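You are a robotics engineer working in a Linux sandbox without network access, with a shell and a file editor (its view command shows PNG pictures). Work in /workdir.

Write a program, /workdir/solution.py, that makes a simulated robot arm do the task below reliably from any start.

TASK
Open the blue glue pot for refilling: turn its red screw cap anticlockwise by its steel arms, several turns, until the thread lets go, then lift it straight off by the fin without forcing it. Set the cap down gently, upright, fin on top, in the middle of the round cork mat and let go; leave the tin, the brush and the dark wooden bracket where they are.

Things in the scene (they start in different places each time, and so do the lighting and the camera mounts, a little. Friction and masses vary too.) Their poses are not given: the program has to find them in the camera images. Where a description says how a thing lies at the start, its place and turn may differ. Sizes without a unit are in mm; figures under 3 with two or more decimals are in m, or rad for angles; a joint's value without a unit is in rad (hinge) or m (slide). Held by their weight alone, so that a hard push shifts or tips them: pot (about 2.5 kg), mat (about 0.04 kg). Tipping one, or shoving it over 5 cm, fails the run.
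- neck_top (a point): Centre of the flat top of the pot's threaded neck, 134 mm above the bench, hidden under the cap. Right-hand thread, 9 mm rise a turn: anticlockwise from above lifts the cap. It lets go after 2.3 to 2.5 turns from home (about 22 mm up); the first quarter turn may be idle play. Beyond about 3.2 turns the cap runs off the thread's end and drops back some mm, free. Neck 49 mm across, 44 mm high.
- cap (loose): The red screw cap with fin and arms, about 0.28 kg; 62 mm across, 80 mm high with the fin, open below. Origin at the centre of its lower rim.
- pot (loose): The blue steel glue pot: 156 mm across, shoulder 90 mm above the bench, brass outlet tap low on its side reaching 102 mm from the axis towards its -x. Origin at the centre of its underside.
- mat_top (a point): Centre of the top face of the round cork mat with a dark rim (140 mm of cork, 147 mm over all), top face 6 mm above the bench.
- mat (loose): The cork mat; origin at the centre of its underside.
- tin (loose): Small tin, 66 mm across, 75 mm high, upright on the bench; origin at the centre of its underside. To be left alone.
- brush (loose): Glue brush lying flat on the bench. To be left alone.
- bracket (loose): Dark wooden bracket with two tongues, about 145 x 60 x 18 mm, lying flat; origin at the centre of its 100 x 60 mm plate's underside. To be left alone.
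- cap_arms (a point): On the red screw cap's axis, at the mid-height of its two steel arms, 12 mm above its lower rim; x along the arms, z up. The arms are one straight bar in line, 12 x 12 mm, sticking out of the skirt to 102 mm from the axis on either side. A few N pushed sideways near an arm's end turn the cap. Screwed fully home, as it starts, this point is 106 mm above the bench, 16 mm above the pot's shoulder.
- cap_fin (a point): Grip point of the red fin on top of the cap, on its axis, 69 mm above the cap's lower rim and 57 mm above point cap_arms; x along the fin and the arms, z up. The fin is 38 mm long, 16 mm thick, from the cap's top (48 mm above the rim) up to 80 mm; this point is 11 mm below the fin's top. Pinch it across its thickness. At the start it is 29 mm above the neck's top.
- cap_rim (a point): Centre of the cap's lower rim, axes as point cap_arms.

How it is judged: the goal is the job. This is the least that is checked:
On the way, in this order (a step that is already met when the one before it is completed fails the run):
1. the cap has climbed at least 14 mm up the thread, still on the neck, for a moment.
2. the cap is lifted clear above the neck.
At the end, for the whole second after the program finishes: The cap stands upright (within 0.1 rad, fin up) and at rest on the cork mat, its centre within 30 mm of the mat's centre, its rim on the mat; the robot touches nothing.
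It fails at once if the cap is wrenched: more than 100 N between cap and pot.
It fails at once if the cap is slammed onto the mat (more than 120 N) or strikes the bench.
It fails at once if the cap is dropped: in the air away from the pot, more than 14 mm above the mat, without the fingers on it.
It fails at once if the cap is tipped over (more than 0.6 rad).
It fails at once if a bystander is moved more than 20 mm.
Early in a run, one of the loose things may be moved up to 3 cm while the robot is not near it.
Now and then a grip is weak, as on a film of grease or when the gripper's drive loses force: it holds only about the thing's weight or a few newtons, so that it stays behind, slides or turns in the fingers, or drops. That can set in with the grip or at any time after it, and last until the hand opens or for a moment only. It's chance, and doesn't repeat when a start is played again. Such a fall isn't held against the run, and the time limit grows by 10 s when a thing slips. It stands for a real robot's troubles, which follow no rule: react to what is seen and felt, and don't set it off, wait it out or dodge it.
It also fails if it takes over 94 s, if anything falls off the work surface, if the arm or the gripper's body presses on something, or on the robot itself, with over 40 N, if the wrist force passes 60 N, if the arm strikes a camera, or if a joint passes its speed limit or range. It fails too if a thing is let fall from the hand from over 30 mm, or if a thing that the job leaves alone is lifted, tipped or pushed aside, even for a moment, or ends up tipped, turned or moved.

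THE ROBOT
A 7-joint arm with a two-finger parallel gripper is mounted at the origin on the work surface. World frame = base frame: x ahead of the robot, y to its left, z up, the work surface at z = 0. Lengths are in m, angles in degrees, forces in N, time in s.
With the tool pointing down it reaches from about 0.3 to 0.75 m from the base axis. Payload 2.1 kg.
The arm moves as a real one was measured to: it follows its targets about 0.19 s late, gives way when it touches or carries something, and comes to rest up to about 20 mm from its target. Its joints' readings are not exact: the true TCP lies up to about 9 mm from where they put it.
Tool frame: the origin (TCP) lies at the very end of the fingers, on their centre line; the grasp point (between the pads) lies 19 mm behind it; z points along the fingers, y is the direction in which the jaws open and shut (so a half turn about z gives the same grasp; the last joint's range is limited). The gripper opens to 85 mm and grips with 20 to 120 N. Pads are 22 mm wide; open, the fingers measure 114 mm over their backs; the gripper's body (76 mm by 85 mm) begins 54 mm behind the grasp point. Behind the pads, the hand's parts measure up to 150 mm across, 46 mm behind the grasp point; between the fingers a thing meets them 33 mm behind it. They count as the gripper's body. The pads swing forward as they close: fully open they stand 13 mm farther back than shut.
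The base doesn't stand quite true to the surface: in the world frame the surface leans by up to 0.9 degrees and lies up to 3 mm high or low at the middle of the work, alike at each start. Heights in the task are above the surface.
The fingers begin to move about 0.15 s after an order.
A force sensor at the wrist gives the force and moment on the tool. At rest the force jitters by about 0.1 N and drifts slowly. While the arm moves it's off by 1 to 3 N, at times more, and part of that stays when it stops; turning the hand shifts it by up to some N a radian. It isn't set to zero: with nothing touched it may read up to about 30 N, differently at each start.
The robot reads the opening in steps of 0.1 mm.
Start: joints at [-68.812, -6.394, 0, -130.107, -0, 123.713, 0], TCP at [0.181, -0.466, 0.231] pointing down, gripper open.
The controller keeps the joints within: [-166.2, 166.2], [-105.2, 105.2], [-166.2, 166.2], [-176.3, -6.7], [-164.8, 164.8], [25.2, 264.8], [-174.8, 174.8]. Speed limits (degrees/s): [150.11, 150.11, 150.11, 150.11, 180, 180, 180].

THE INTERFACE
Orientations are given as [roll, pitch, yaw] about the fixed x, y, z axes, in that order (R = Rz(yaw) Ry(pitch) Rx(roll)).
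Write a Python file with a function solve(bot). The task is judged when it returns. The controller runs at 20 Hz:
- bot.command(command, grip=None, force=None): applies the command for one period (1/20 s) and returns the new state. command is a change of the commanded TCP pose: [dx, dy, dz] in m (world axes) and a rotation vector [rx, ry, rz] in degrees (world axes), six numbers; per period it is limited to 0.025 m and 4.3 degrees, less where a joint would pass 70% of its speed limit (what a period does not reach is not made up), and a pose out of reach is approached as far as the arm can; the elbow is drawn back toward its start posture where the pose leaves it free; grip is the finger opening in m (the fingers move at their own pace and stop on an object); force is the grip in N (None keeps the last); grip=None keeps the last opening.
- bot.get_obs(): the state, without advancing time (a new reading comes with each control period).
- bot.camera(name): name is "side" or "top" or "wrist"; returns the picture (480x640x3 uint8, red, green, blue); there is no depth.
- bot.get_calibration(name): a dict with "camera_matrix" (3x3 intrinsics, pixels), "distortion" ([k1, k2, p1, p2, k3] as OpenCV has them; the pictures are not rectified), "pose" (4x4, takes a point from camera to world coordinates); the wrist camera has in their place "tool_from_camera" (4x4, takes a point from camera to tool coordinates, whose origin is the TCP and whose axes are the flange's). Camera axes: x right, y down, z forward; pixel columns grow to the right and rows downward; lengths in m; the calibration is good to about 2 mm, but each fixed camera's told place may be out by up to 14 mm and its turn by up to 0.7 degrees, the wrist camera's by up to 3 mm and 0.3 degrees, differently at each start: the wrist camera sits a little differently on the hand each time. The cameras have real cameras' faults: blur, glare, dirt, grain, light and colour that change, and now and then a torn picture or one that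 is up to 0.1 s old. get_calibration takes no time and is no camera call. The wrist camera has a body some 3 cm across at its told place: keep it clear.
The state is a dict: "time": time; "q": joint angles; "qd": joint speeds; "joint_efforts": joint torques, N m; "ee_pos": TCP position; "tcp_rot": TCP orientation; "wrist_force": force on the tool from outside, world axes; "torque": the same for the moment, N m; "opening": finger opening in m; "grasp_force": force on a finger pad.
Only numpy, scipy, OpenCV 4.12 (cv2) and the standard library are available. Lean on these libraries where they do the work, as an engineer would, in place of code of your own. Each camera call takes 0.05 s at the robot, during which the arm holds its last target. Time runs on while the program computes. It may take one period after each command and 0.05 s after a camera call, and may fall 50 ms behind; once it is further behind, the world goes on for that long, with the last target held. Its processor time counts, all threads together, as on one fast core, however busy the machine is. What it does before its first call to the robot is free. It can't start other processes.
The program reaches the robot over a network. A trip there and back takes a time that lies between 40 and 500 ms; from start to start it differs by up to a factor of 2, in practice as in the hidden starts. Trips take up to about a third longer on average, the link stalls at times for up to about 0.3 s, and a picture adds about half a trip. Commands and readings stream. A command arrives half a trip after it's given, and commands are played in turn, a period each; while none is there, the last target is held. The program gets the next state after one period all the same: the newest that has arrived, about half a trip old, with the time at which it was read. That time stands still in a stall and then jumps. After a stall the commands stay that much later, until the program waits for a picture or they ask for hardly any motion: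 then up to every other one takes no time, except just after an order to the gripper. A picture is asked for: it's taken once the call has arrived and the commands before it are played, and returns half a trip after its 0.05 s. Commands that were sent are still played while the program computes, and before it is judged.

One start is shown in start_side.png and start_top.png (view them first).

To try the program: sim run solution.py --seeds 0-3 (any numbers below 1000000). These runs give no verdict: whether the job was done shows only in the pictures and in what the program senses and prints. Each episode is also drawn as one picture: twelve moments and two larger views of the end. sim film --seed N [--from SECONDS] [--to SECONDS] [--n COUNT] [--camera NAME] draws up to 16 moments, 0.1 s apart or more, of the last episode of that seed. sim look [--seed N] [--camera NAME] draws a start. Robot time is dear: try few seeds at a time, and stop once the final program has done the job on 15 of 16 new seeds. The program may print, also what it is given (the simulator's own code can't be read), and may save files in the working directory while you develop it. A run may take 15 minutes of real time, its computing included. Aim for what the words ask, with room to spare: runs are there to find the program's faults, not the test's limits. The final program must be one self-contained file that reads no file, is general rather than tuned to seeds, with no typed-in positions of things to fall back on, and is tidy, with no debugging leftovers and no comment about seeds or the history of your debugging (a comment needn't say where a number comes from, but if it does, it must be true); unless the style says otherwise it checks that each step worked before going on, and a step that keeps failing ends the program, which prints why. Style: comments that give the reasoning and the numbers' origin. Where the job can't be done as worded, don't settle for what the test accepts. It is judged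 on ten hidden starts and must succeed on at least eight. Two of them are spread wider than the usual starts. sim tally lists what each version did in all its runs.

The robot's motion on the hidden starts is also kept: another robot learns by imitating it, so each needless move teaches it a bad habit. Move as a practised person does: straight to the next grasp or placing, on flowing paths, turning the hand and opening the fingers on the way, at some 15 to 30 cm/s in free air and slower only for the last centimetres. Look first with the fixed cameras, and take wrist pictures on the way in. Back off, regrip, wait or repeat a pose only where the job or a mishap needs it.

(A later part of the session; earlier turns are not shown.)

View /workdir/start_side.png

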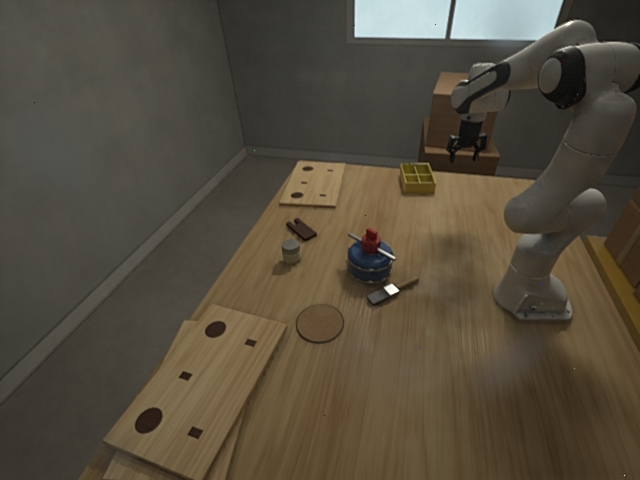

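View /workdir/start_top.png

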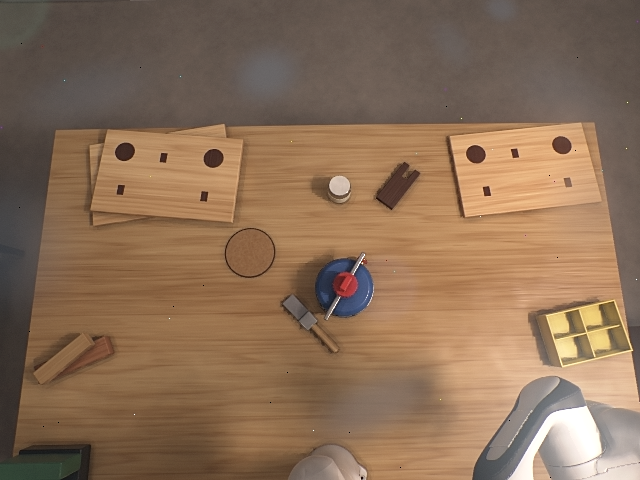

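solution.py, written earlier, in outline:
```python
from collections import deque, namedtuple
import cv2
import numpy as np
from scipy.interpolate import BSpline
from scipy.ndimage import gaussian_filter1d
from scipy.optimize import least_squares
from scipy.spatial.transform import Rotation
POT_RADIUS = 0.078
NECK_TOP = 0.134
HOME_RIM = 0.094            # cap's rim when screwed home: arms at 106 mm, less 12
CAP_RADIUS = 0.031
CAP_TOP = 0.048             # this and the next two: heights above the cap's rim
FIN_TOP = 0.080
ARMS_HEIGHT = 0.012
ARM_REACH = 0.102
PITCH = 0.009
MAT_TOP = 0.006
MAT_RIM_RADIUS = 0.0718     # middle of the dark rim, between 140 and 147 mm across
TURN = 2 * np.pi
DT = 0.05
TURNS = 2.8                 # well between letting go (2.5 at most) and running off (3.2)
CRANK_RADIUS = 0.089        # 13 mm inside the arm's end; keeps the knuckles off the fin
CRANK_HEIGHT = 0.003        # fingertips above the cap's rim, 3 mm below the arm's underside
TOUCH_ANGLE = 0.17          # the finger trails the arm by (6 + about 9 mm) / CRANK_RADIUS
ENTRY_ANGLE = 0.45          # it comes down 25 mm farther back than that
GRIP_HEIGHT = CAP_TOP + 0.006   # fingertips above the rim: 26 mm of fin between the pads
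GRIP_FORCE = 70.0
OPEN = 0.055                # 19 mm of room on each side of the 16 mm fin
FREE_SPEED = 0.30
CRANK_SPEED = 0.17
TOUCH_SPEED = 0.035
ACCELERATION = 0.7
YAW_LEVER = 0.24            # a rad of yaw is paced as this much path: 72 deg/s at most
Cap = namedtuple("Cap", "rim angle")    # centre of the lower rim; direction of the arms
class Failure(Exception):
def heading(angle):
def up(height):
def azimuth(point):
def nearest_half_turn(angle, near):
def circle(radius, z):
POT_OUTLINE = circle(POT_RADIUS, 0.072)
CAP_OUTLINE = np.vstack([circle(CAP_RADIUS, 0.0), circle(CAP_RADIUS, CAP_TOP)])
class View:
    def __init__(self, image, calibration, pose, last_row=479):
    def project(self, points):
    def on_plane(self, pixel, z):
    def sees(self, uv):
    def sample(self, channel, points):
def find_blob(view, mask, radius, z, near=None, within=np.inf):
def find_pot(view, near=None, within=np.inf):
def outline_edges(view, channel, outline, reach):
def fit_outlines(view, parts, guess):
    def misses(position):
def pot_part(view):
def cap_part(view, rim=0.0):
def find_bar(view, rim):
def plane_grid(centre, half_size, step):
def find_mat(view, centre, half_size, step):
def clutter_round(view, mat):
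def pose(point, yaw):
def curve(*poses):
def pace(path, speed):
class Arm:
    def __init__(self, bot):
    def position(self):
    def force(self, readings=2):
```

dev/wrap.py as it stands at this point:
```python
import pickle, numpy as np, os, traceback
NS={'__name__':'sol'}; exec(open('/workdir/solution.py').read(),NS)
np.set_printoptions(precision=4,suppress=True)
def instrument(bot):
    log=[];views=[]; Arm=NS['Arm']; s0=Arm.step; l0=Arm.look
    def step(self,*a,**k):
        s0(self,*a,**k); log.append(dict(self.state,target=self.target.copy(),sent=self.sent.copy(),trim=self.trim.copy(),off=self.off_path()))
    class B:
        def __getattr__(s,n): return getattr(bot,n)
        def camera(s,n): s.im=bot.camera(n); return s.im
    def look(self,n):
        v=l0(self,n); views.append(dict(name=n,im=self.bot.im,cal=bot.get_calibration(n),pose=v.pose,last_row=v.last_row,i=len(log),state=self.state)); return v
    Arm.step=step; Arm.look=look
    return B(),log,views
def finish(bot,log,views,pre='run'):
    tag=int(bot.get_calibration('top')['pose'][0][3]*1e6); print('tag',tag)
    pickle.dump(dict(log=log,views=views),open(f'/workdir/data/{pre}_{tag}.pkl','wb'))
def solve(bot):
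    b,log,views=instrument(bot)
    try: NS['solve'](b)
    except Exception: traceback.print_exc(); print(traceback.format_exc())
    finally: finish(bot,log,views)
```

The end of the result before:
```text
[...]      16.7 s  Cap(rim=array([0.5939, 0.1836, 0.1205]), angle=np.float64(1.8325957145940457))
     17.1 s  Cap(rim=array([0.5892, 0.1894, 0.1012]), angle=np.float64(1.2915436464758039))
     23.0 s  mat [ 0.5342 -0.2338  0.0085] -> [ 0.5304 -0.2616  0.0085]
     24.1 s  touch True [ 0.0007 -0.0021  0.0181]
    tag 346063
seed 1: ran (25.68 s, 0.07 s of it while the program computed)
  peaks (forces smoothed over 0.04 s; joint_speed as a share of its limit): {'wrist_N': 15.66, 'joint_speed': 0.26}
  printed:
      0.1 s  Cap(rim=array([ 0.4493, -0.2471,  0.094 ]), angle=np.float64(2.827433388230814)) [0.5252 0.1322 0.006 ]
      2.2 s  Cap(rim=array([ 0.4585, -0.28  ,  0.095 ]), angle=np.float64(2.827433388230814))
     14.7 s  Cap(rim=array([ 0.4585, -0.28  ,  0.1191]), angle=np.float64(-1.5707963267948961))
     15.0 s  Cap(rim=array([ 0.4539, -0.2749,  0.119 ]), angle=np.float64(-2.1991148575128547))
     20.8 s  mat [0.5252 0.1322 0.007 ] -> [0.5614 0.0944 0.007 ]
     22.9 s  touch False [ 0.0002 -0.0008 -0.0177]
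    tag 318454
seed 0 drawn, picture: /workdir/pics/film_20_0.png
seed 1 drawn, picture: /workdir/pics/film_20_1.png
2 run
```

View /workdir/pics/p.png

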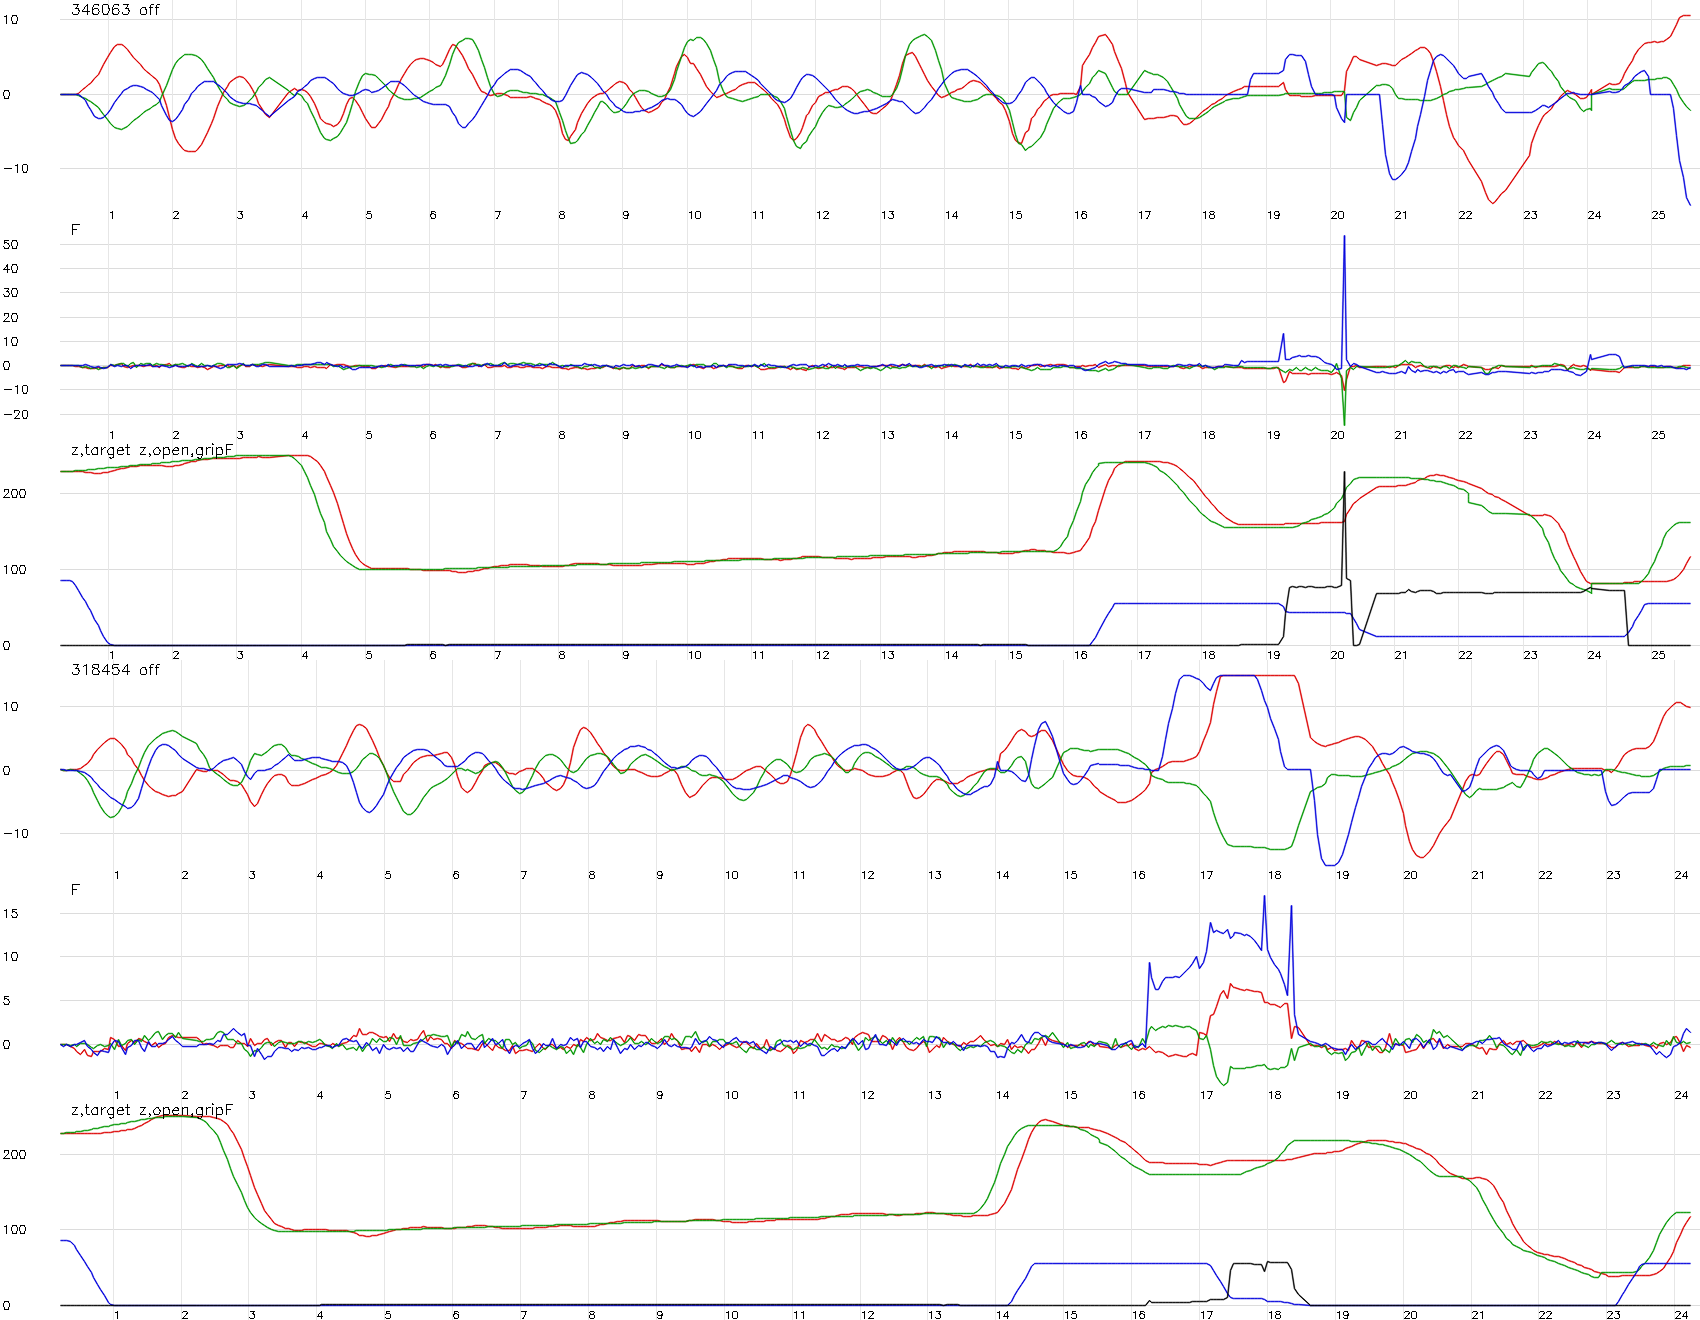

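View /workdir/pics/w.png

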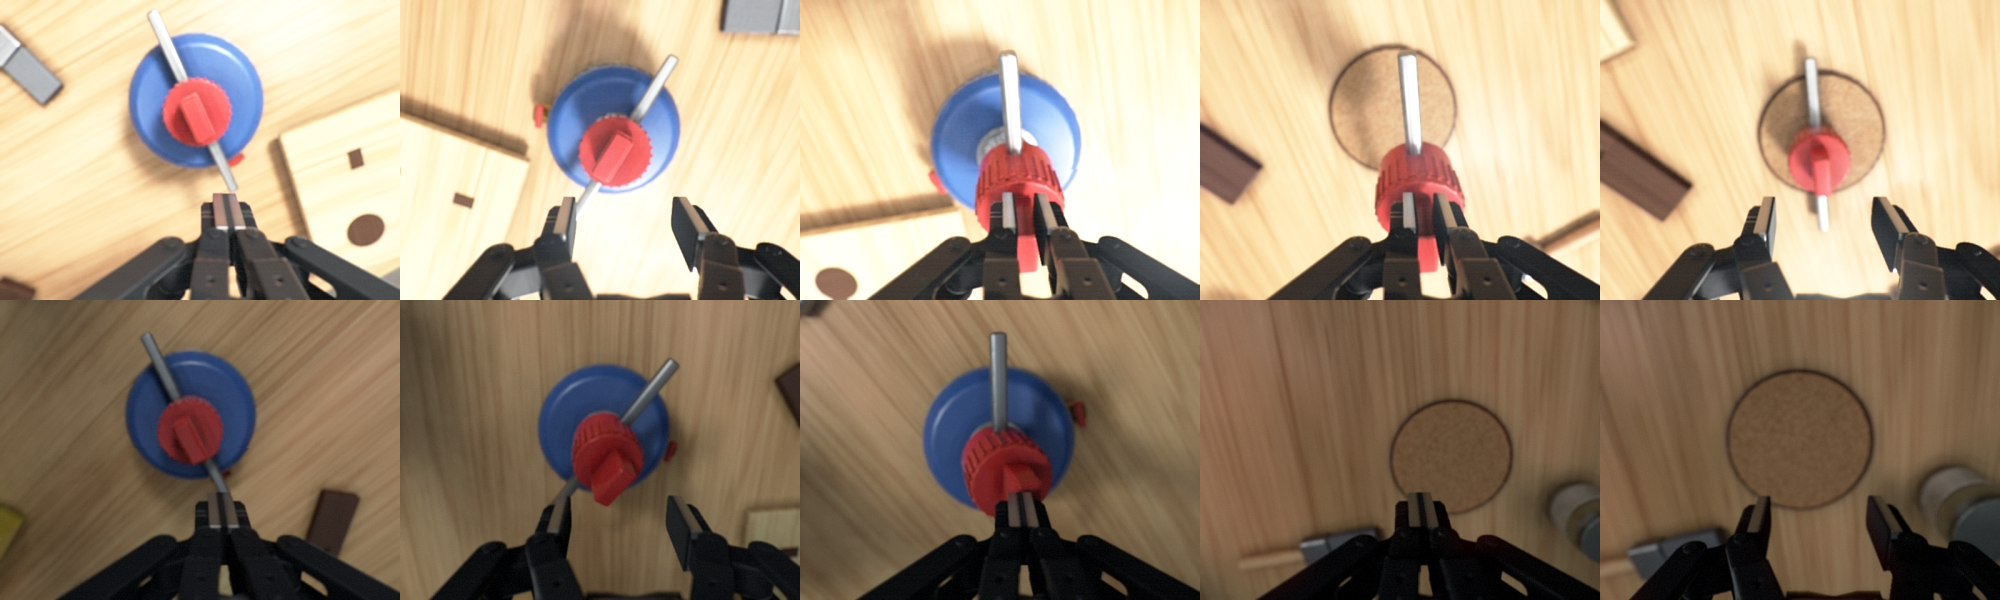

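```bash
cd /workdir; sim film --seed 0 --from 13 --to 17.5 --n 16; sim film --seed 1 --from 11 --to 15.5 --n 16 --camera wrist; ls pics
```

```text
picture: /workdir/pics/part_0_0.png
picture: /workdir/pics/part_1_1.png
film_18_0.png
film_18_1.png
film_20_0.png
film_20_1.png
m_side.png
m_top.png
p.png
part_0_0.png
part_1_1.png
w.png
```

View /workdir/pics/part_0_0.png

View /workdir/pics/part_1_1.png

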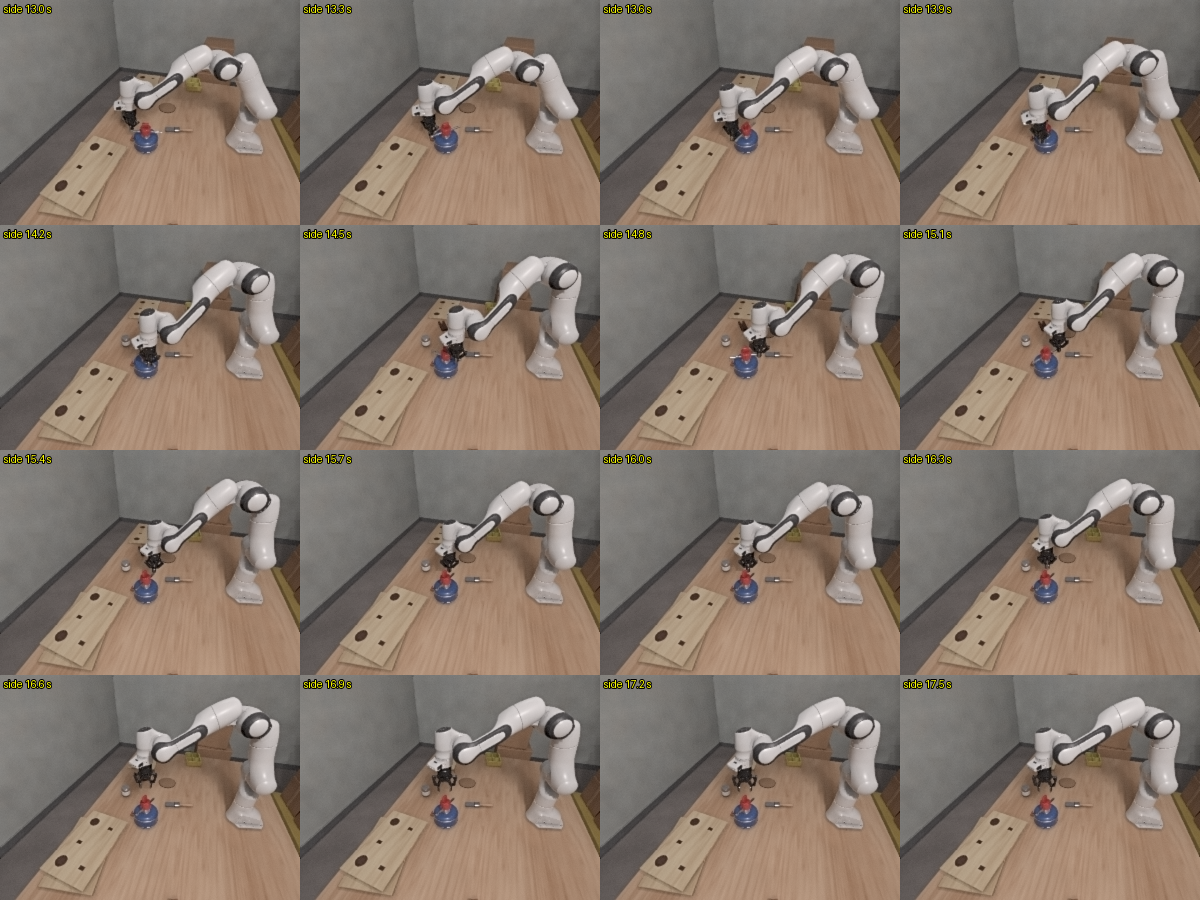

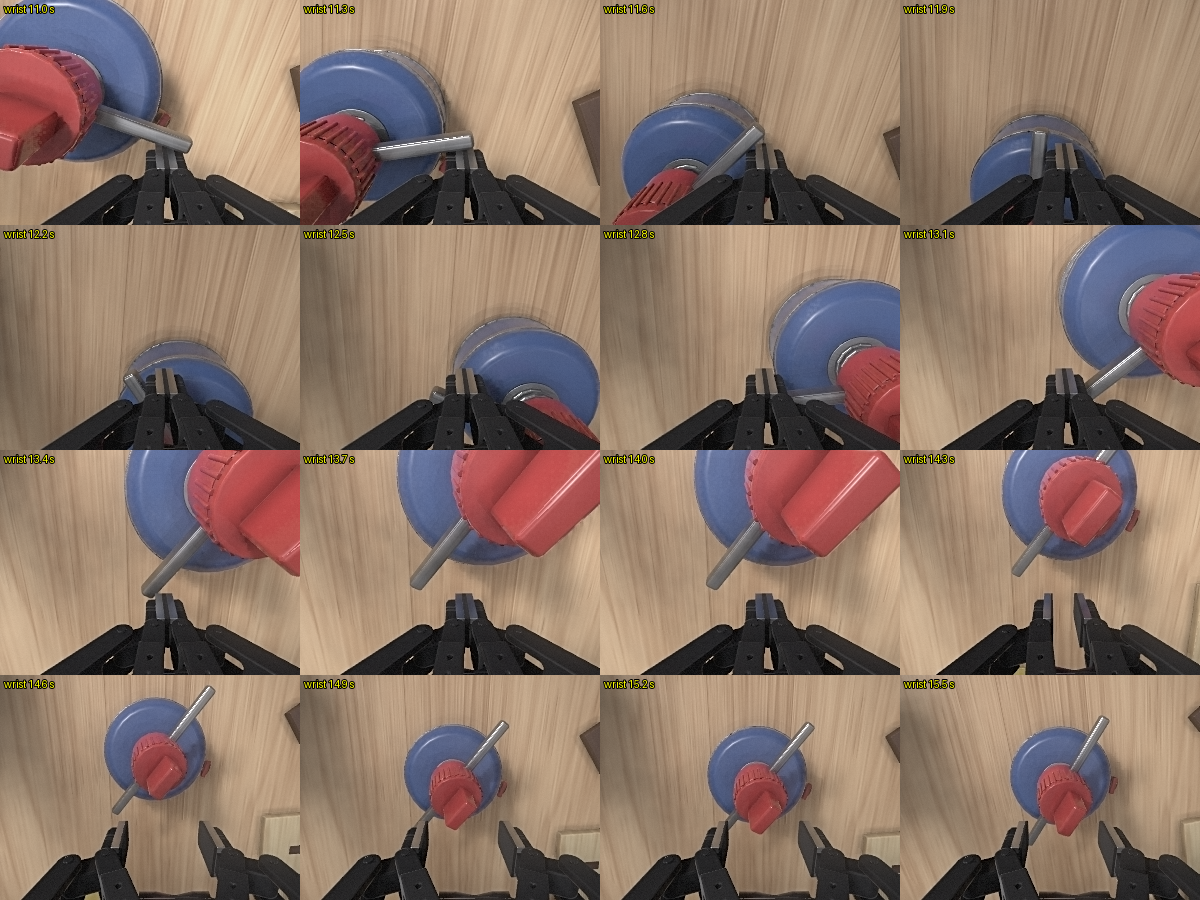

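```bash
cd /workdir; cat > dev/exp2.py <<'E'
exec(open('/workdir/dev/wrap.py').read().split('def solve(bot)')[0])
def solve(bot):
    b,log,views=instrument(bot); j=NS['Job'](b); Cap=NS['Cap']; up=NS['up']
    try:
        cap=j.approach_pot(j.survey()); a0=cap.angle; tot=0; print(cap)
        for n in (2.3,.1,.08,.06,.06,.06,.06,.08,.1,.15,.15,.15):
            c=j.crank(cap,n); tot+=n
            try: m=j.measure_cap(c)
            except Exception: m=c
            d=(m.angle-a0-tot*2*np.pi+np.pi/2)%np.pi-np.pi/2; tot+=d/2/np.pi
            print(round(tot,3),round(d/2/np.pi,3),(m.rim-j.pot-up(.094))*1e3)
            cap=Cap(j.pot+up(.094+.009*(tot-.3)),m.angle)
    except Exception: print(traceback.format_exc())
    finish(bot,log,views,'steprun')
E
sim run dev/exp2.py --seeds 2-3
```

```text
seed 2: ran (74.99 s, 0.11 s of it while the program computed)
  peaks (forces smoothed over 0.04 s; joint_speed as a share of its limit): {'wrist_N': 1.65, 'joint_speed': 0.3}
  printed:
    Cap(rim=array([0.5636, 0.056 , 0.0943]), angle=np.float64(0.47123889803846897))
    2.308 0.008 [-3.7698  0.5354 16.3535]
    2.417 0.008 [-4.9373  3.7076 17.6618]
    2.497 0.001 [-5.9391  4.3361 18.2563]
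    2.544 -0.013 [-7.8326  5.2734 18.6844]
    2.589 -0.016 [-8.5933  5.1981 19.1978]
    2.631 -0.018 [-11.621    3.4736  18.8607]
    2.678 -0.013 [-10.6549   2.873   20.2104]
    2.767 0.009 [-0.3724  2.3817 25.0001]
    2.872 0.006 [-0.4303  6.619  15.4258]
    3.022 0.0 [ 0.      0.     23.3529]
    3.019 -0.153 [-1.5     2.7788 23.7096]
    3.019 -0.15 [-4.2023  1.7202 21.8189]
    tag 336690
seed 3: ran (79.17 s, 0.12 s of it while the program computed)
  peaks (forces smoothed over 0.04 s; joint_speed as a share of its limit): {'wrist_N': 2.03, 'joint_speed': 0.31}
  printed:
    Cap(rim=array([0.3899, 0.1994, 0.0935]), angle=np.float64(0.5235987755982988))
    2.311 0.011 [-2.4279 -0.6272 18.9997]
    2.425 0.014 [-4.569   1.9846 19.9155]
    2.503 -0.002 [-7.7827  1.0888 17.6979]
    2.556 -0.007 [-10.8689  -1.1499  17.9593]
    2.606 -0.01 [-8.3237  0.2828 17.5484]
    2.661 -0.004 [-8.0644 -1.2148 19.1727]
    2.706 -0.016 [-7.5816 -3.6339 23.6866]
    2.767 -0.019 [-7.0176 -1.988  12.8588]
    2.867 0.0 [-8.9391 -5.6293 13.6053]
    3.025 0.008 [-11.1633   0.7182   8.9501]
    3.175 0.0 [-9.7939 -1.6036  8.4732]
    3.328 0.003 [-3.2074 -1.6621 29.8172]
    tag 348799
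seed 2 drawn, picture: /workdir/pics/film_22_2.png
seed 3 drawn, picture: /workdir/pics/film_22_3.png
2 run
```

```bash
cd /workdir; cat > dev/a7.py <<'E'
import pickle,numpy as np,cv2
ims=[]
for tag in (336690,348799):
    d=pickle.load(open(f'data/steprun_{tag}.pkl','rb')); V=[v for v in d['views'] if v['name']=='wrist'][1:]
    k=[];last=-99
    for v in V:
        if v['i']-last>20: k.append(v['im'][40:400,190:510,::-1])
        last=v['i']
    ims+=k[:12]
cv2.imwrite('pics/w.png',np.vstack([np.hstack(ims[i:i+6]) for i in range(0,24,6)]))
E
python3 dev/a7.py
```

View /workdir/pics/w.png

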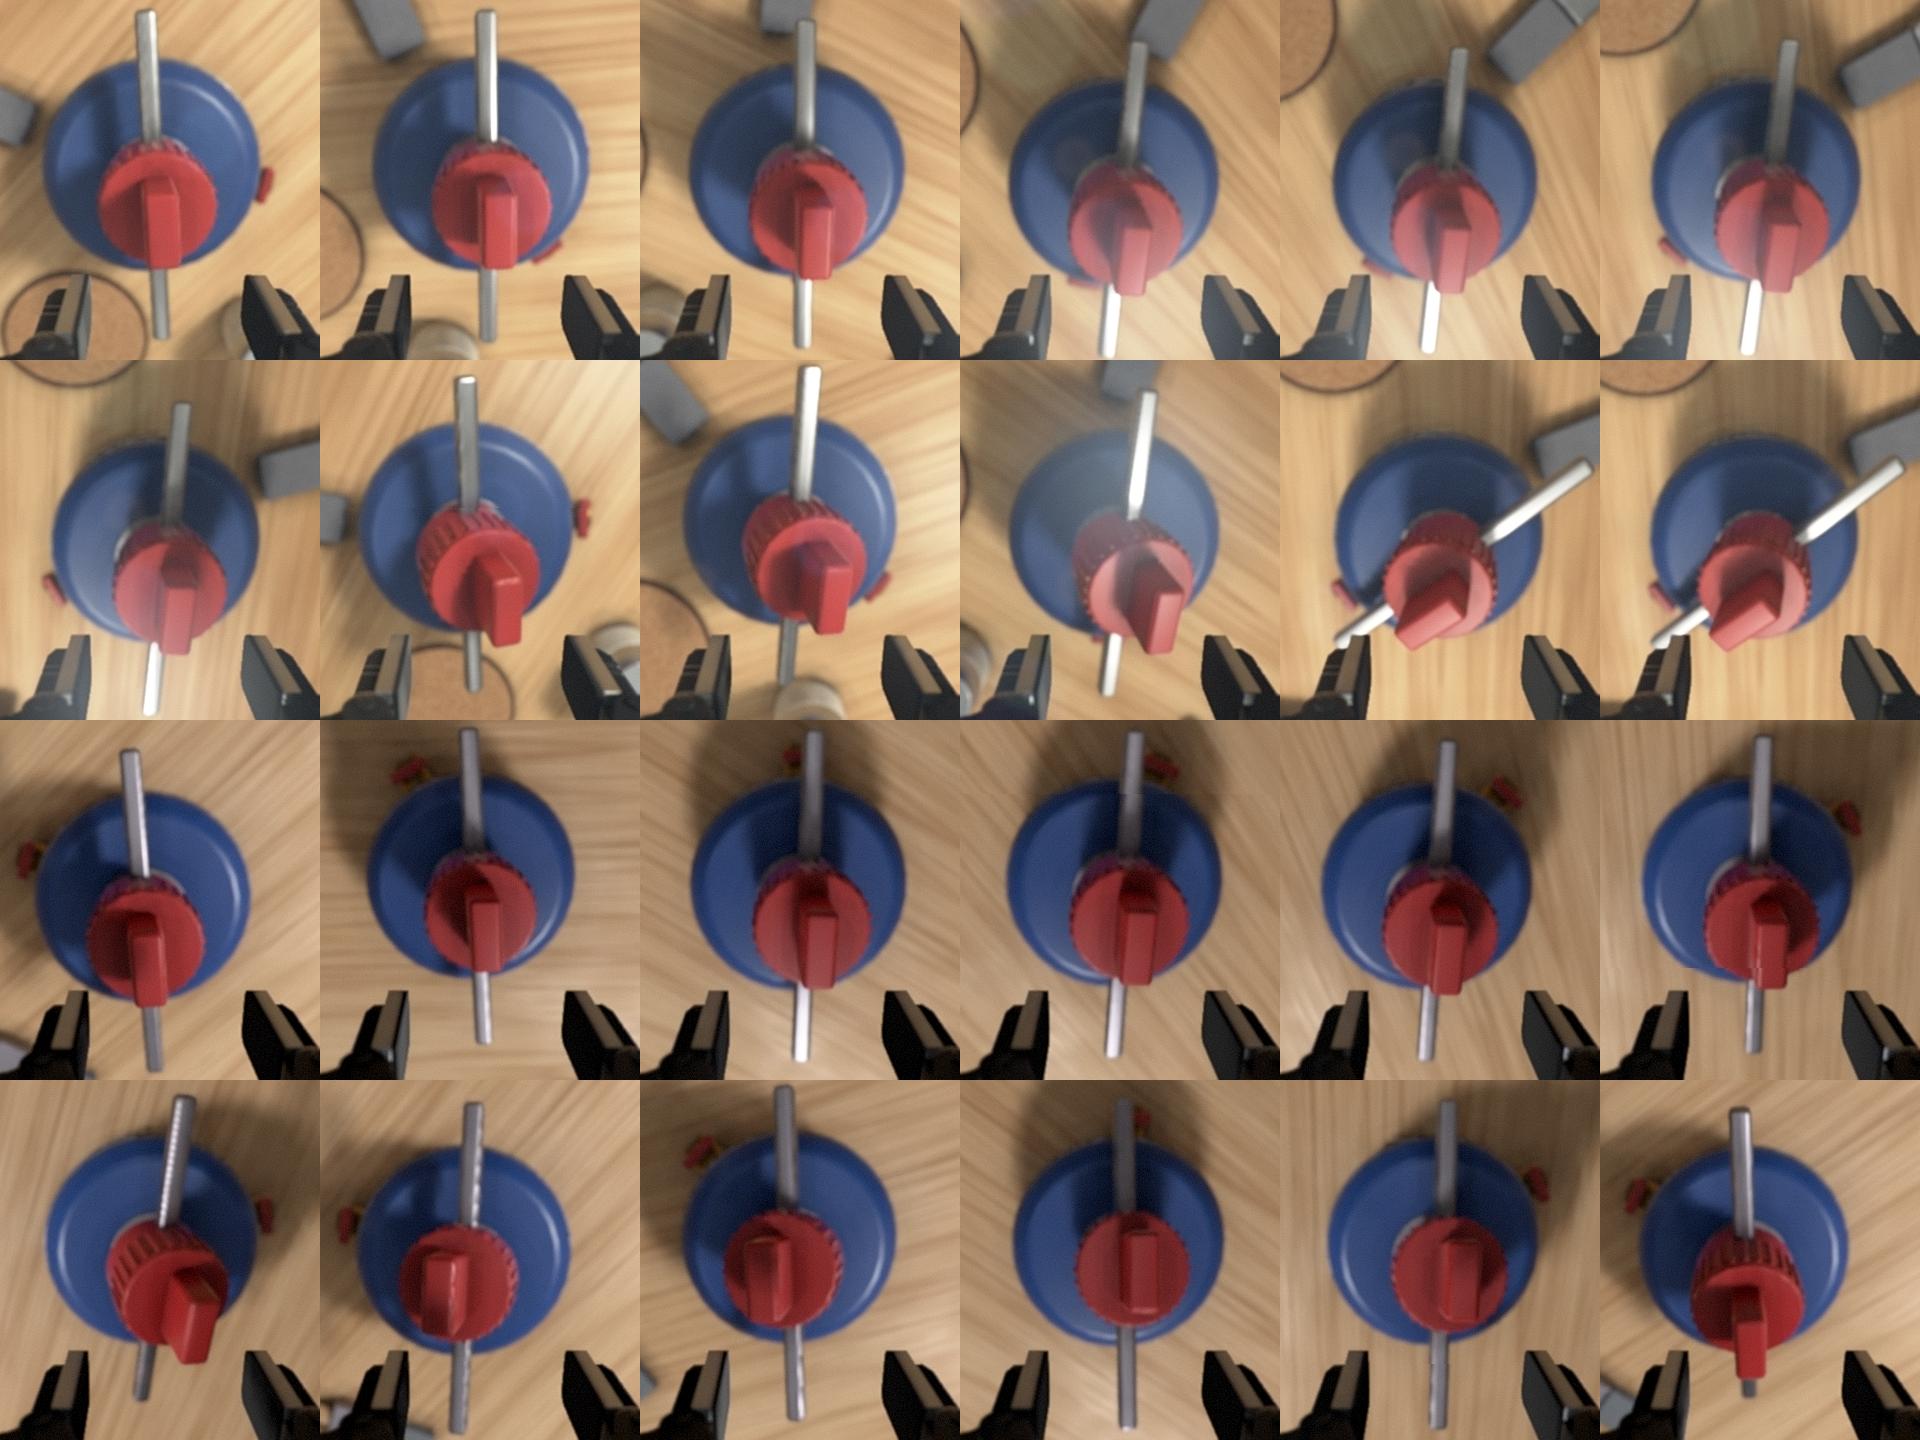

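```bash
cd /workdir; cat > dev/a8.py <<'E'
import sys; sys.path.insert(0,'.')
from solution import *
import pickle,time
np.set_printoptions(precision=1,suppress=True,linewidth=150)
def body(x,P,ang):
    R=Rotation.from_rotvec([x[3],x[4],0])*Rotation.from_euler('z',ang); return R.apply(P)+x[:3]
FIN=np.array([[a,b,z] for a in(-.019,.019) for b in(-.008,.008) for z in (.048,.08)])
BAR=np.array([[a,b,z] for a in(-.102,.102) for b in(-.006,.006) for z in (.006,.018)])
def fitcap(v,rim,ang,ch,n):
    x=np.r_[rim,0,0]
    for reach,loss in ((20,'soft_l1'),(10,'cauchy'),(6,'cauchy')):
        e,nr=outline_edges(v,ch,body(x,CAP_OUTLINE,ang),reach)
        fin=cv2.convexHull(v.project(body(x,FIN,ang)).astype(np.float32))
        k=np.array([cv2.pointPolygonTest(fin,tuple(p),True)<-4 for p in e]); e,nr=e[k],nr[k]
        f=lambda x:np.r_[(e*nr).sum(1)-(v.project(body(x,CAP_OUTLINE,ang))@nr.T).max(0),x[3:]*n]
        s=least_squares(f,x,loss=loss,x_scale=[.001]*3+[.02]*2,ftol=1e-3); x=s.x
    return x,e,s.fun
ims=[]
for tag in (336690,348799):
    d=pickle.load(open(f'data/steprun_{tag}.pkl','rb')); V=[v for v in d['views'] if v['name']=='wrist']
    last=-99;cnt=0
    for w in V:
        new=w['i']-last>20; last=w['i']
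        if not new: continue
        v=View(w['im'],w['cal'],w['pose'],300 if cnt==0 else 340); p=fit_outlines(v,[pot_part(v)],find_pot(v))
        if p is None: p=find_pot(v); print('nofit')
        rim=p+up(.094 if cnt==0 else .114); ang=find_bar(v,rim)
        x,e,r=fitcap(v,rim,ang,cap_part(v)[0],3)
        Rz=Rotation.from_euler('z',-nearest_half_turn(ang,np.radians(w['state']['tcp_rot'][2])))
        print(cnt,p*1e3,Rz.apply(x[:3]-p-up(.094))*1e3,np.degrees(Rz.apply([x[3],x[4],0]))[:2],len(e),np.median(abs(r)).round(2),np.abs(w['state']['qd']).max().round(1))
        o=w['im'][...,::-1].copy()
        for q in e: cv2.circle(o,tuple(np.round(q).astype(int)),1,(0,255,0),-1)
        for B in (FIN,BAR):
          for q in v.project(body(x,B,ang))[1::2]: cv2.circle(o,tuple(np.round(q).astype(int)),2,(0,255,255),-1)
        if cnt<12: ims.append(o[40:400,190:510])
        cnt+=1
cv2.imwrite('pics/w.png',np.vstack([np.hstack(ims[i:i+6]) for i in range(0,24,6)]))
E
python3 dev/a8.py
```

View /workdir/pics/w.png

```text
0 [563.6  56.    0.3] [-1.9  1.   1.9] [-1.9  1.2] 72 0.49 7.4
1 [562.3  56.2  -0.8] [-2.3 -1.4 22.1] [ 0.5 -4.2] 66 0.35 1.0
2 [558.9  58.4  -3. ] [ 5.2 -2.  24.7] [ -3.9 -10.2] 69 0.47 5.0
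3 [558.3  58.7  -4. ] [ 0.9  1.  24.2] [-0.9 -2.6] 59 0.27 6.2
4 [556.6  59.6  -4.2] [ 1.1  1.  23.9] [-0.9 -1.9] 59 0.42 5.4
5 [556.3  60.1  -4.2] [ 0.4  1.5 25.1] [ 0.1 -1.7] 58 0.4 3.5
6 [555.6  60.2  -4.4] [-1.6  3.1 24.8] [ 0.5 -2. ] 59 0.43 4.1
7 [556.4  60.   -3.4] [-1.2  3.7 25.1] [ 1.1 -1.9] 58 0.32 2.0
8 [562.1  54.4   1.6] [-0.8 -3.1 21.3] [-10.4   1.2] 57 0.26 0.7
9 [557.9  56.9  -2.9] [-2.3 -0.9 24.5] [-11.1   3.3] 57 0.13 4.3
10 [556.2  58.   -3.1] [-0.2  0.9 25.5] [-10.5   1.9] 55 0.33 4.9
11 [554.7  59.   -5. ] [-2.8  0.  26.5] [4.1 9.6] 59 0.25 3.8
12 [555.   59.3  -5.1] [-2.9 -0.2 26.2] [3.4 9.8] 59 0.16 4.3
0 [389.9 199.4  -0.5] [-0.6  0.   0.8] [-2.7 -2. ] 73 0.44 10.0
1 [390.1 199.8  -0.2] [-1.6 -2.4 22.6] [-0.2 -4.7] 59 0.34 0.5
2 [387.1 199.1   0.3] [-1.4  1.5 21.7] [-1.2 -3.1] 58 0.46 4.7
3 [385.  198.4  -3.5] [-0.9  2.6 22. ] [-0.8 -2. ] 59 0.35 3.9
4 [382.8 197.   -5.5] [ 9.4  6.6 19.3] [  2.4 -11.1] 68 1.5 4.1
5 [385.  198.   -4.4] [ 0.3  3.9 24.3] [ 0.9 -3. ] 58 0.43 4.1
6 [385.3 197.7  -5.4] [ 0.8  3.6 26.6] [ 0.7 -3.6] 58 0.43 4.0
7 [386.8 198.3  -3. ] [ 1.   0.  25.1] [-8.2 -1.6] 57 0.4 4.0
8 [390.2 199.7  -0.3] [-1.   0.8 24. ] [ 11.7 -11.2] 70 0.33 0.5
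9 [386.2 198.7  -2.6] [-0.6  1.7 24.7] [ 10.4 -10.8] 71 0.44 4.3
10 [385.4 198.4  -3.5] [ 1.6  1.4 21.6] [ -3.6 -14.4] 74 0.48 3.8
11 [387.  198.   -2.5] [ 1.   5.3 23.9] [  1.4 -11.2] 73 0.49 3.2
12 [389.8 199.1  -0.5] [-2.2 -2.3 25. ] [0.6 5.8] 59 0.37 0.8
```

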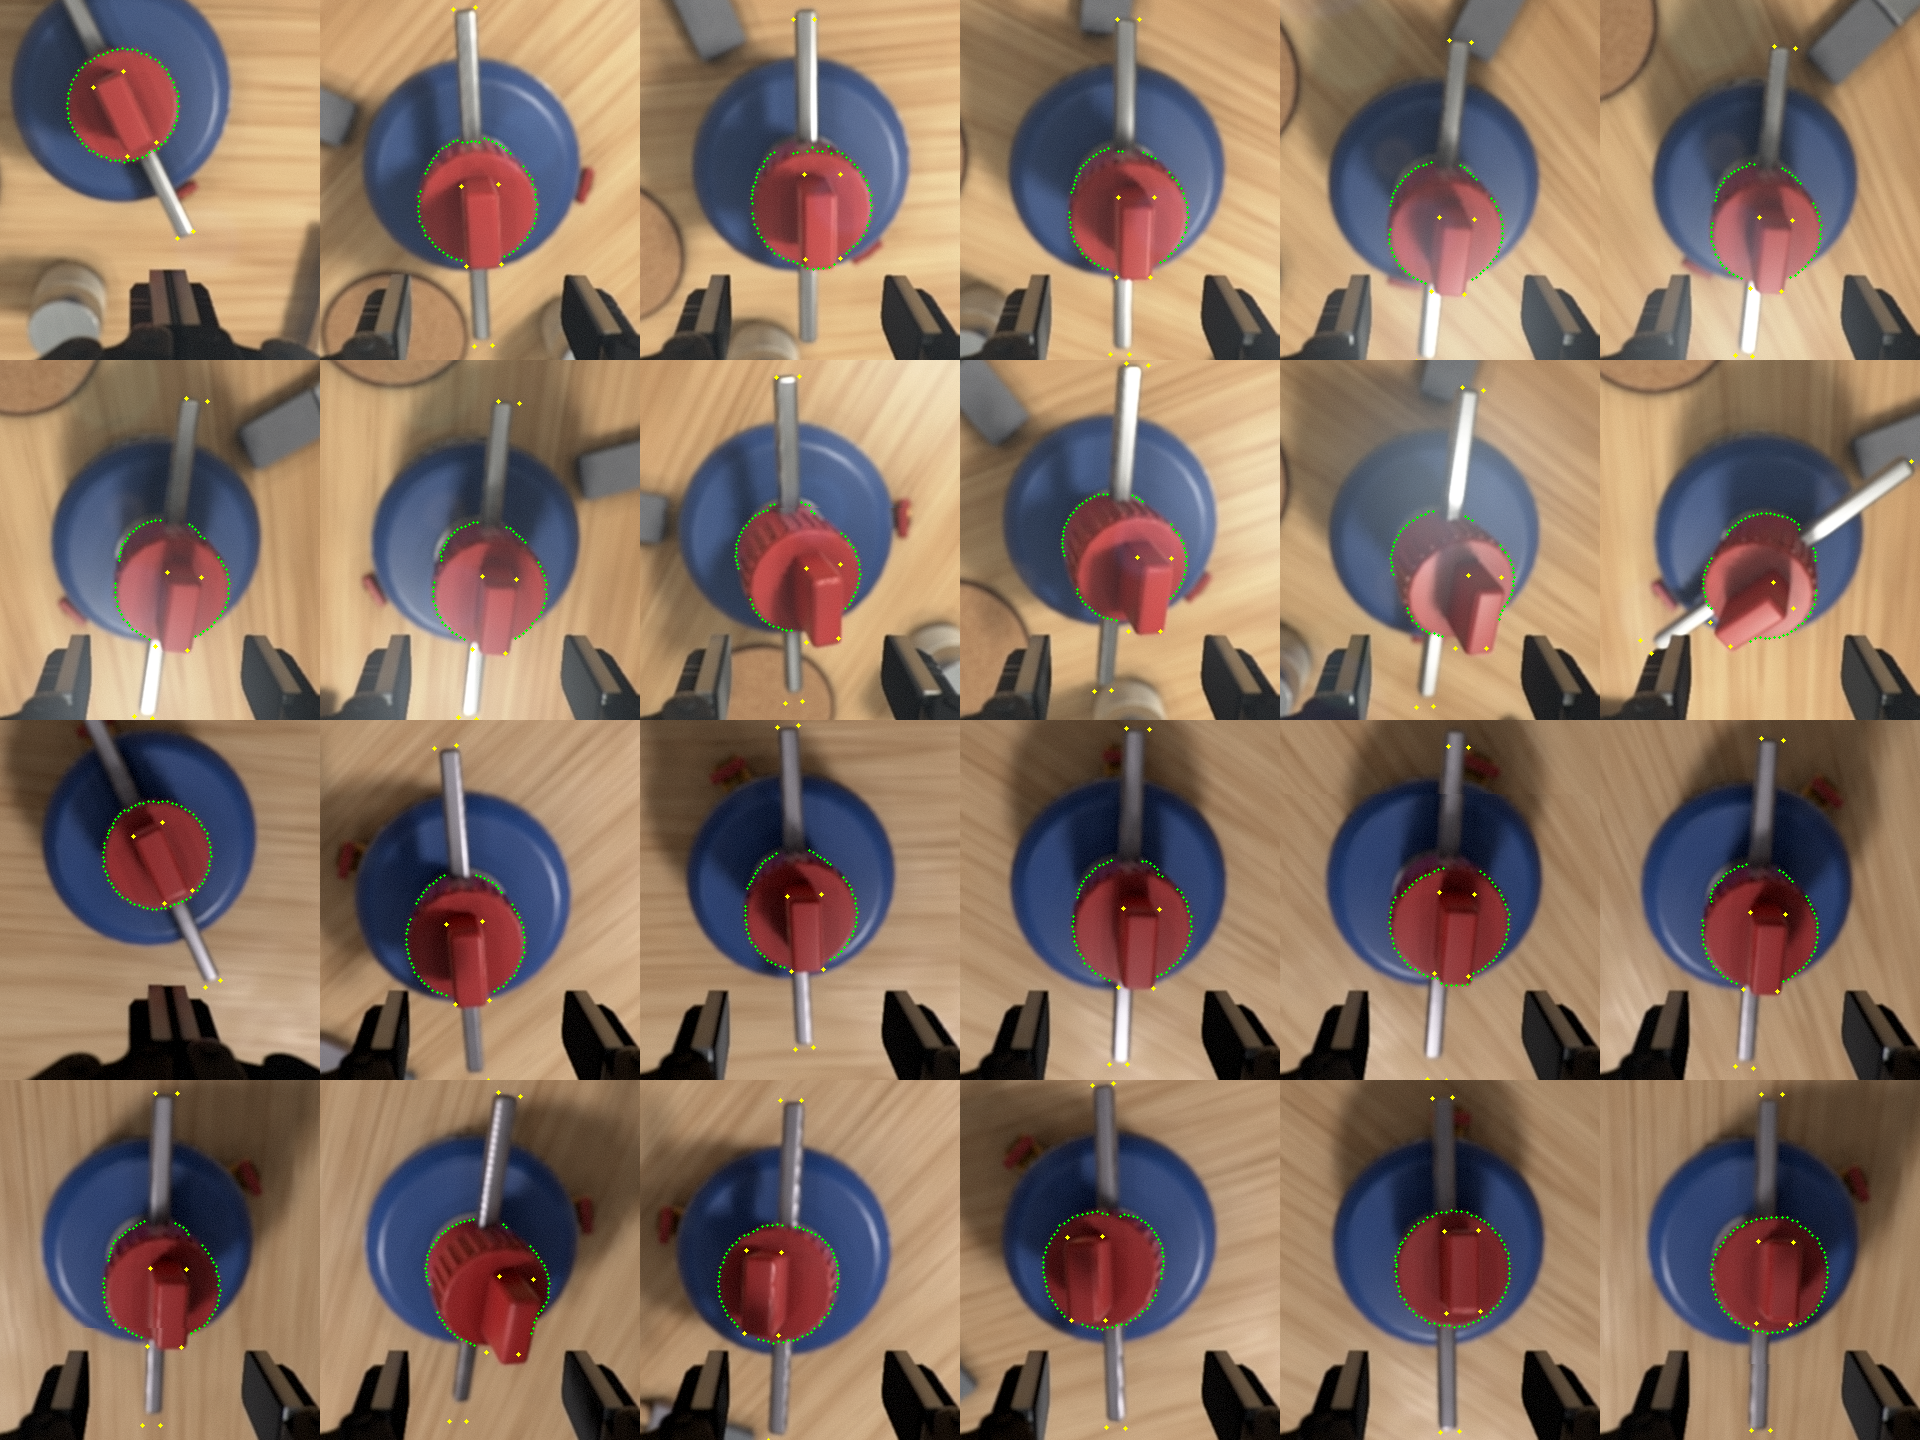

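```bash
cd /workdir; cat > dev/a9.py <<'E'
import sys; sys.path.insert(0,'.')
from solution import *
import pickle,time
from scipy.interpolate import interp1d
np.set_printoptions(precision=1,suppress=True,linewidth=170)
for tag in (336690,348799):
    d=pickle.load(open(f'data/steprun_{tag}.pkl','rb')); V=[v for v in d['views'] if v['name']=='wrist']
    S=sorted(d['log']+[v['state'] for v in V],key=lambda s:s['time']); t,k=np.unique([s['time'] for s in S],return_index=True)
    X=np.array([np.r_[S[i]['ee_pos'],S[i]['tcp_rot'][0]%360,S[i]['tcp_rot'][1:]] for i in k]); f=interp1d(t,X,axis=0,fill_value='extrapolate')
    R={}
    for w in V:
        t1=w['state']['time']; row=[]
        for dt in (0,.05,.1,.15,.2):
            x=f(t1-dt); T=np.eye(4); T[:3,3]=x[:3]; T[:3,:3]=Rotation.from_euler('xyz',x[3:],degrees=True).as_matrix()
            v=View(w['im'],w['cal'],T@w['cal']['tool_from_camera'],300); p=fit_outlines(v,[pot_part(v)],find_pot(v)); row.append(p*1e3 if p is not None else np.full(3,np.nan)); R.setdefault(dt,[]).append(row[-1])
        print(round(t1-d['log'][w['i']-1]['time'],2),row[0],row[2],row[4],'v',(f(t1)-f(t1-.1))[:3]*1e4,f(t1)[3:])
    for dt in R: print(dt,np.nanstd(R[dt],0))
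E
python3 dev/a9.py
```

```text
0.17 [563.6  56.    0.3] [562.   55.5  -0.7] [559.7  53.2  -1.6] v [17.5  9.1  9.4] [180.7  -0.6   1.3]
0.26 [562.3  56.2  -0.7] [560.9  62.   -0.4] [559.6  67.7  -0.2] v [ 16.5 -56.   -2.5] [180.7  -0.4 -45.9]
0.3 [558.8  58.4  -3. ] [570.1  56.1  -0.9] [581.3  53.9   1.5] v [-97.4  25.1 -21.6] [179.2   0.9  -4.8]
0.17 [558.2  58.7  -4.1] [566.5  60.1  -0.1] [577.6  62.3   2.9] v [-68.8 -11.9 -38.1] [179.4   1.2  25.3]
0.34 [556.5  59.5  -4.4] [569.8  65.7  -3.8] [583.   71.8  -3.2] v [-118.2  -59.2   -4.5] [180.    1.4  47. ]
0.43 [556.1  59.8  -4.4] [565.8  70.1  -7.9] [575.5  80.3 -11.5] v [ -92.1 -100.8   35.2] [179.8   0.9  64. ]
0.23 [555.5  60.   -4.6] [561.6  65.9  -2.1] [567.6  71.7   0.5] v [-46.1 -55.8 -26.7] [180.2   0.9  79.9]
0.32 [556.4  60.   -3.7] [558.1  69.3  -3.5] [559.9  78.7  -3.3] v [-12.9 -91.9  -2.2] [179.9   0.8  94.9]
0.3 [562.1  54.4   1.3] [561.1  63.3   1.2] [560.   72.1   0.9] v [ 11.4 -87.8   2.4] [180.7  -0.3 -61.1]
0.27 [557.8  56.9  -3. ] [569.1  52.9  -1.4] [580.4  48.9   0. ] v [-98.3  42.4 -14.5] [179.6   0.6 -19.9]
0.21 [556.2  58.1  -3.4] [565.   60.5  -0.1] [573.6  62.9   3.1] v [-70.6 -21.7 -30.7] [179.6   1.2  34.5]
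0.15 [561.6  59.6  -1.1] [561.7  59.5  -0.8] [562.3  59.5  -0. ] v [-0.9  0.2 -3.1] [179.8   1.5  34.5]
0.15 [561.6  59.5  -1.2] [561.5  59.5  -1.2] [561.4  59.5  -1.1] v [1.  0.4 0.2] [179.7   1.4  34.5]
0.16 [554.7  59.   -5. ] [559.2  62.6  -1.9] [563.6  69.    0.5] v [-30.  -31.9 -35.6] [180.2   0.9  88.3]
0.18 [558.4  60.   -2.1] [558.7  60.   -1.9] [559.2  60.1  -1.5] v [-2.  -0.1 -2.2] [180.6   0.9  88.4]
0.17 [554.9  59.2  -5.2] [560.3  63.3  -2. ] [566.   69.9   0.8] v [-37.7 -38.9 -36.3] [180.3   1.   87.3]
0 [2.8 1.6 1.9]
0.05 [2.3 2.7 1.7]
0.1 [3.8 4.6 2. ]
0.15 [6.1 6.5 2.6]
0.2 [8.6 8.8 3.3]
0.17 [389.9 199.4  -0.5] [388.7 196.2  -0.5] [387.1 191.2  -0.3] v [14.9 31.6 -1.3] [180.4   0.7   4.9]
0.22 [390.  199.8  -0.6] [387.8 204.9  -0.4] [385.5 209.9  -0.3] v [ 24.7 -50.8  -1.2] [180.7   0.2 -42.9]
0.38 [387.1 199.1   0.3] [398.4 197.7  -4.9] [409.6 196.1 -10.2] v [-118.7   14.3   51.9] [179.5  -0.7  -0.8]
0.18 [384.9 198.4  -3.8] [392.8 201.5  -0.2] [401.6 205.1   2.9] v [-68.  -24.7 -34.2] [179.2   0.7  31.9]
0.18 [382.8 197.   -5.6] [390.5 201.4  -2.3] [399.3 206.6   0.6] v [-63.1 -35.  -35.5] [179.9   0.8  51.9]
0.21 [385.  197.9  -4.7] [391.2 202.8  -1.4] [397.4 207.7   2. ] v [-49.7 -44.4 -32.8] [180.5   0.4  70.8]
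0.18 [385.3 197.7  -5.1] [389.9 202.4  -2. ] [394.3 208.2   1.1] v [-32.2 -42.3 -34.5] [180.7  -0.2  88.6]
0.16 [386.9 198.3  -3.2] [389.5 203.6   0.1] [390.7 211.7   2. ] v [-15.6 -47.7 -31.2] [180.4  -0.5 108.6]
0.18 [390.1 199.8  -0.6] [388.9 202.7  -0.5] [387.1 206.9  -0.4] v [ 13.4 -29.4  -0.9] [180.7   0.3 -48.1]
0.17 [386.2 198.8  -2.7] [393.1 198.9   0.6] [401.1 197.8   3.2] v [-59.3   5.2 -31.2] [179.2  -0.3 -16.7]
0.24 [385.4 198.4  -3.6] [393.8 202.2  -1.1] [402.2 206.1   1.5] v [-76.3 -33.8 -24.3] [179.    0.7  35.5]
0.39 [387.  198.   -2.6] [388.5 207.2  -3.6] [390.1 216.4  -4.3] v [-12.  -96.1   8. ] [180.3  -0.   92.1]
0.33 [389.8 199.1  -0.6] [385.  206.6  -2. ] [380.3 214.   -3.5] v [ 48.8 -76.   15. ] [180.9   0.1 -33.9]
0 [2.3 0.8 1.9]
0.05 [1.5 1.5 1.1]
0.1 [3.2 3.1 1.5]
0.15 [5.4 4.7 2.5]
0.2 [8.  6.9 3.5]
```

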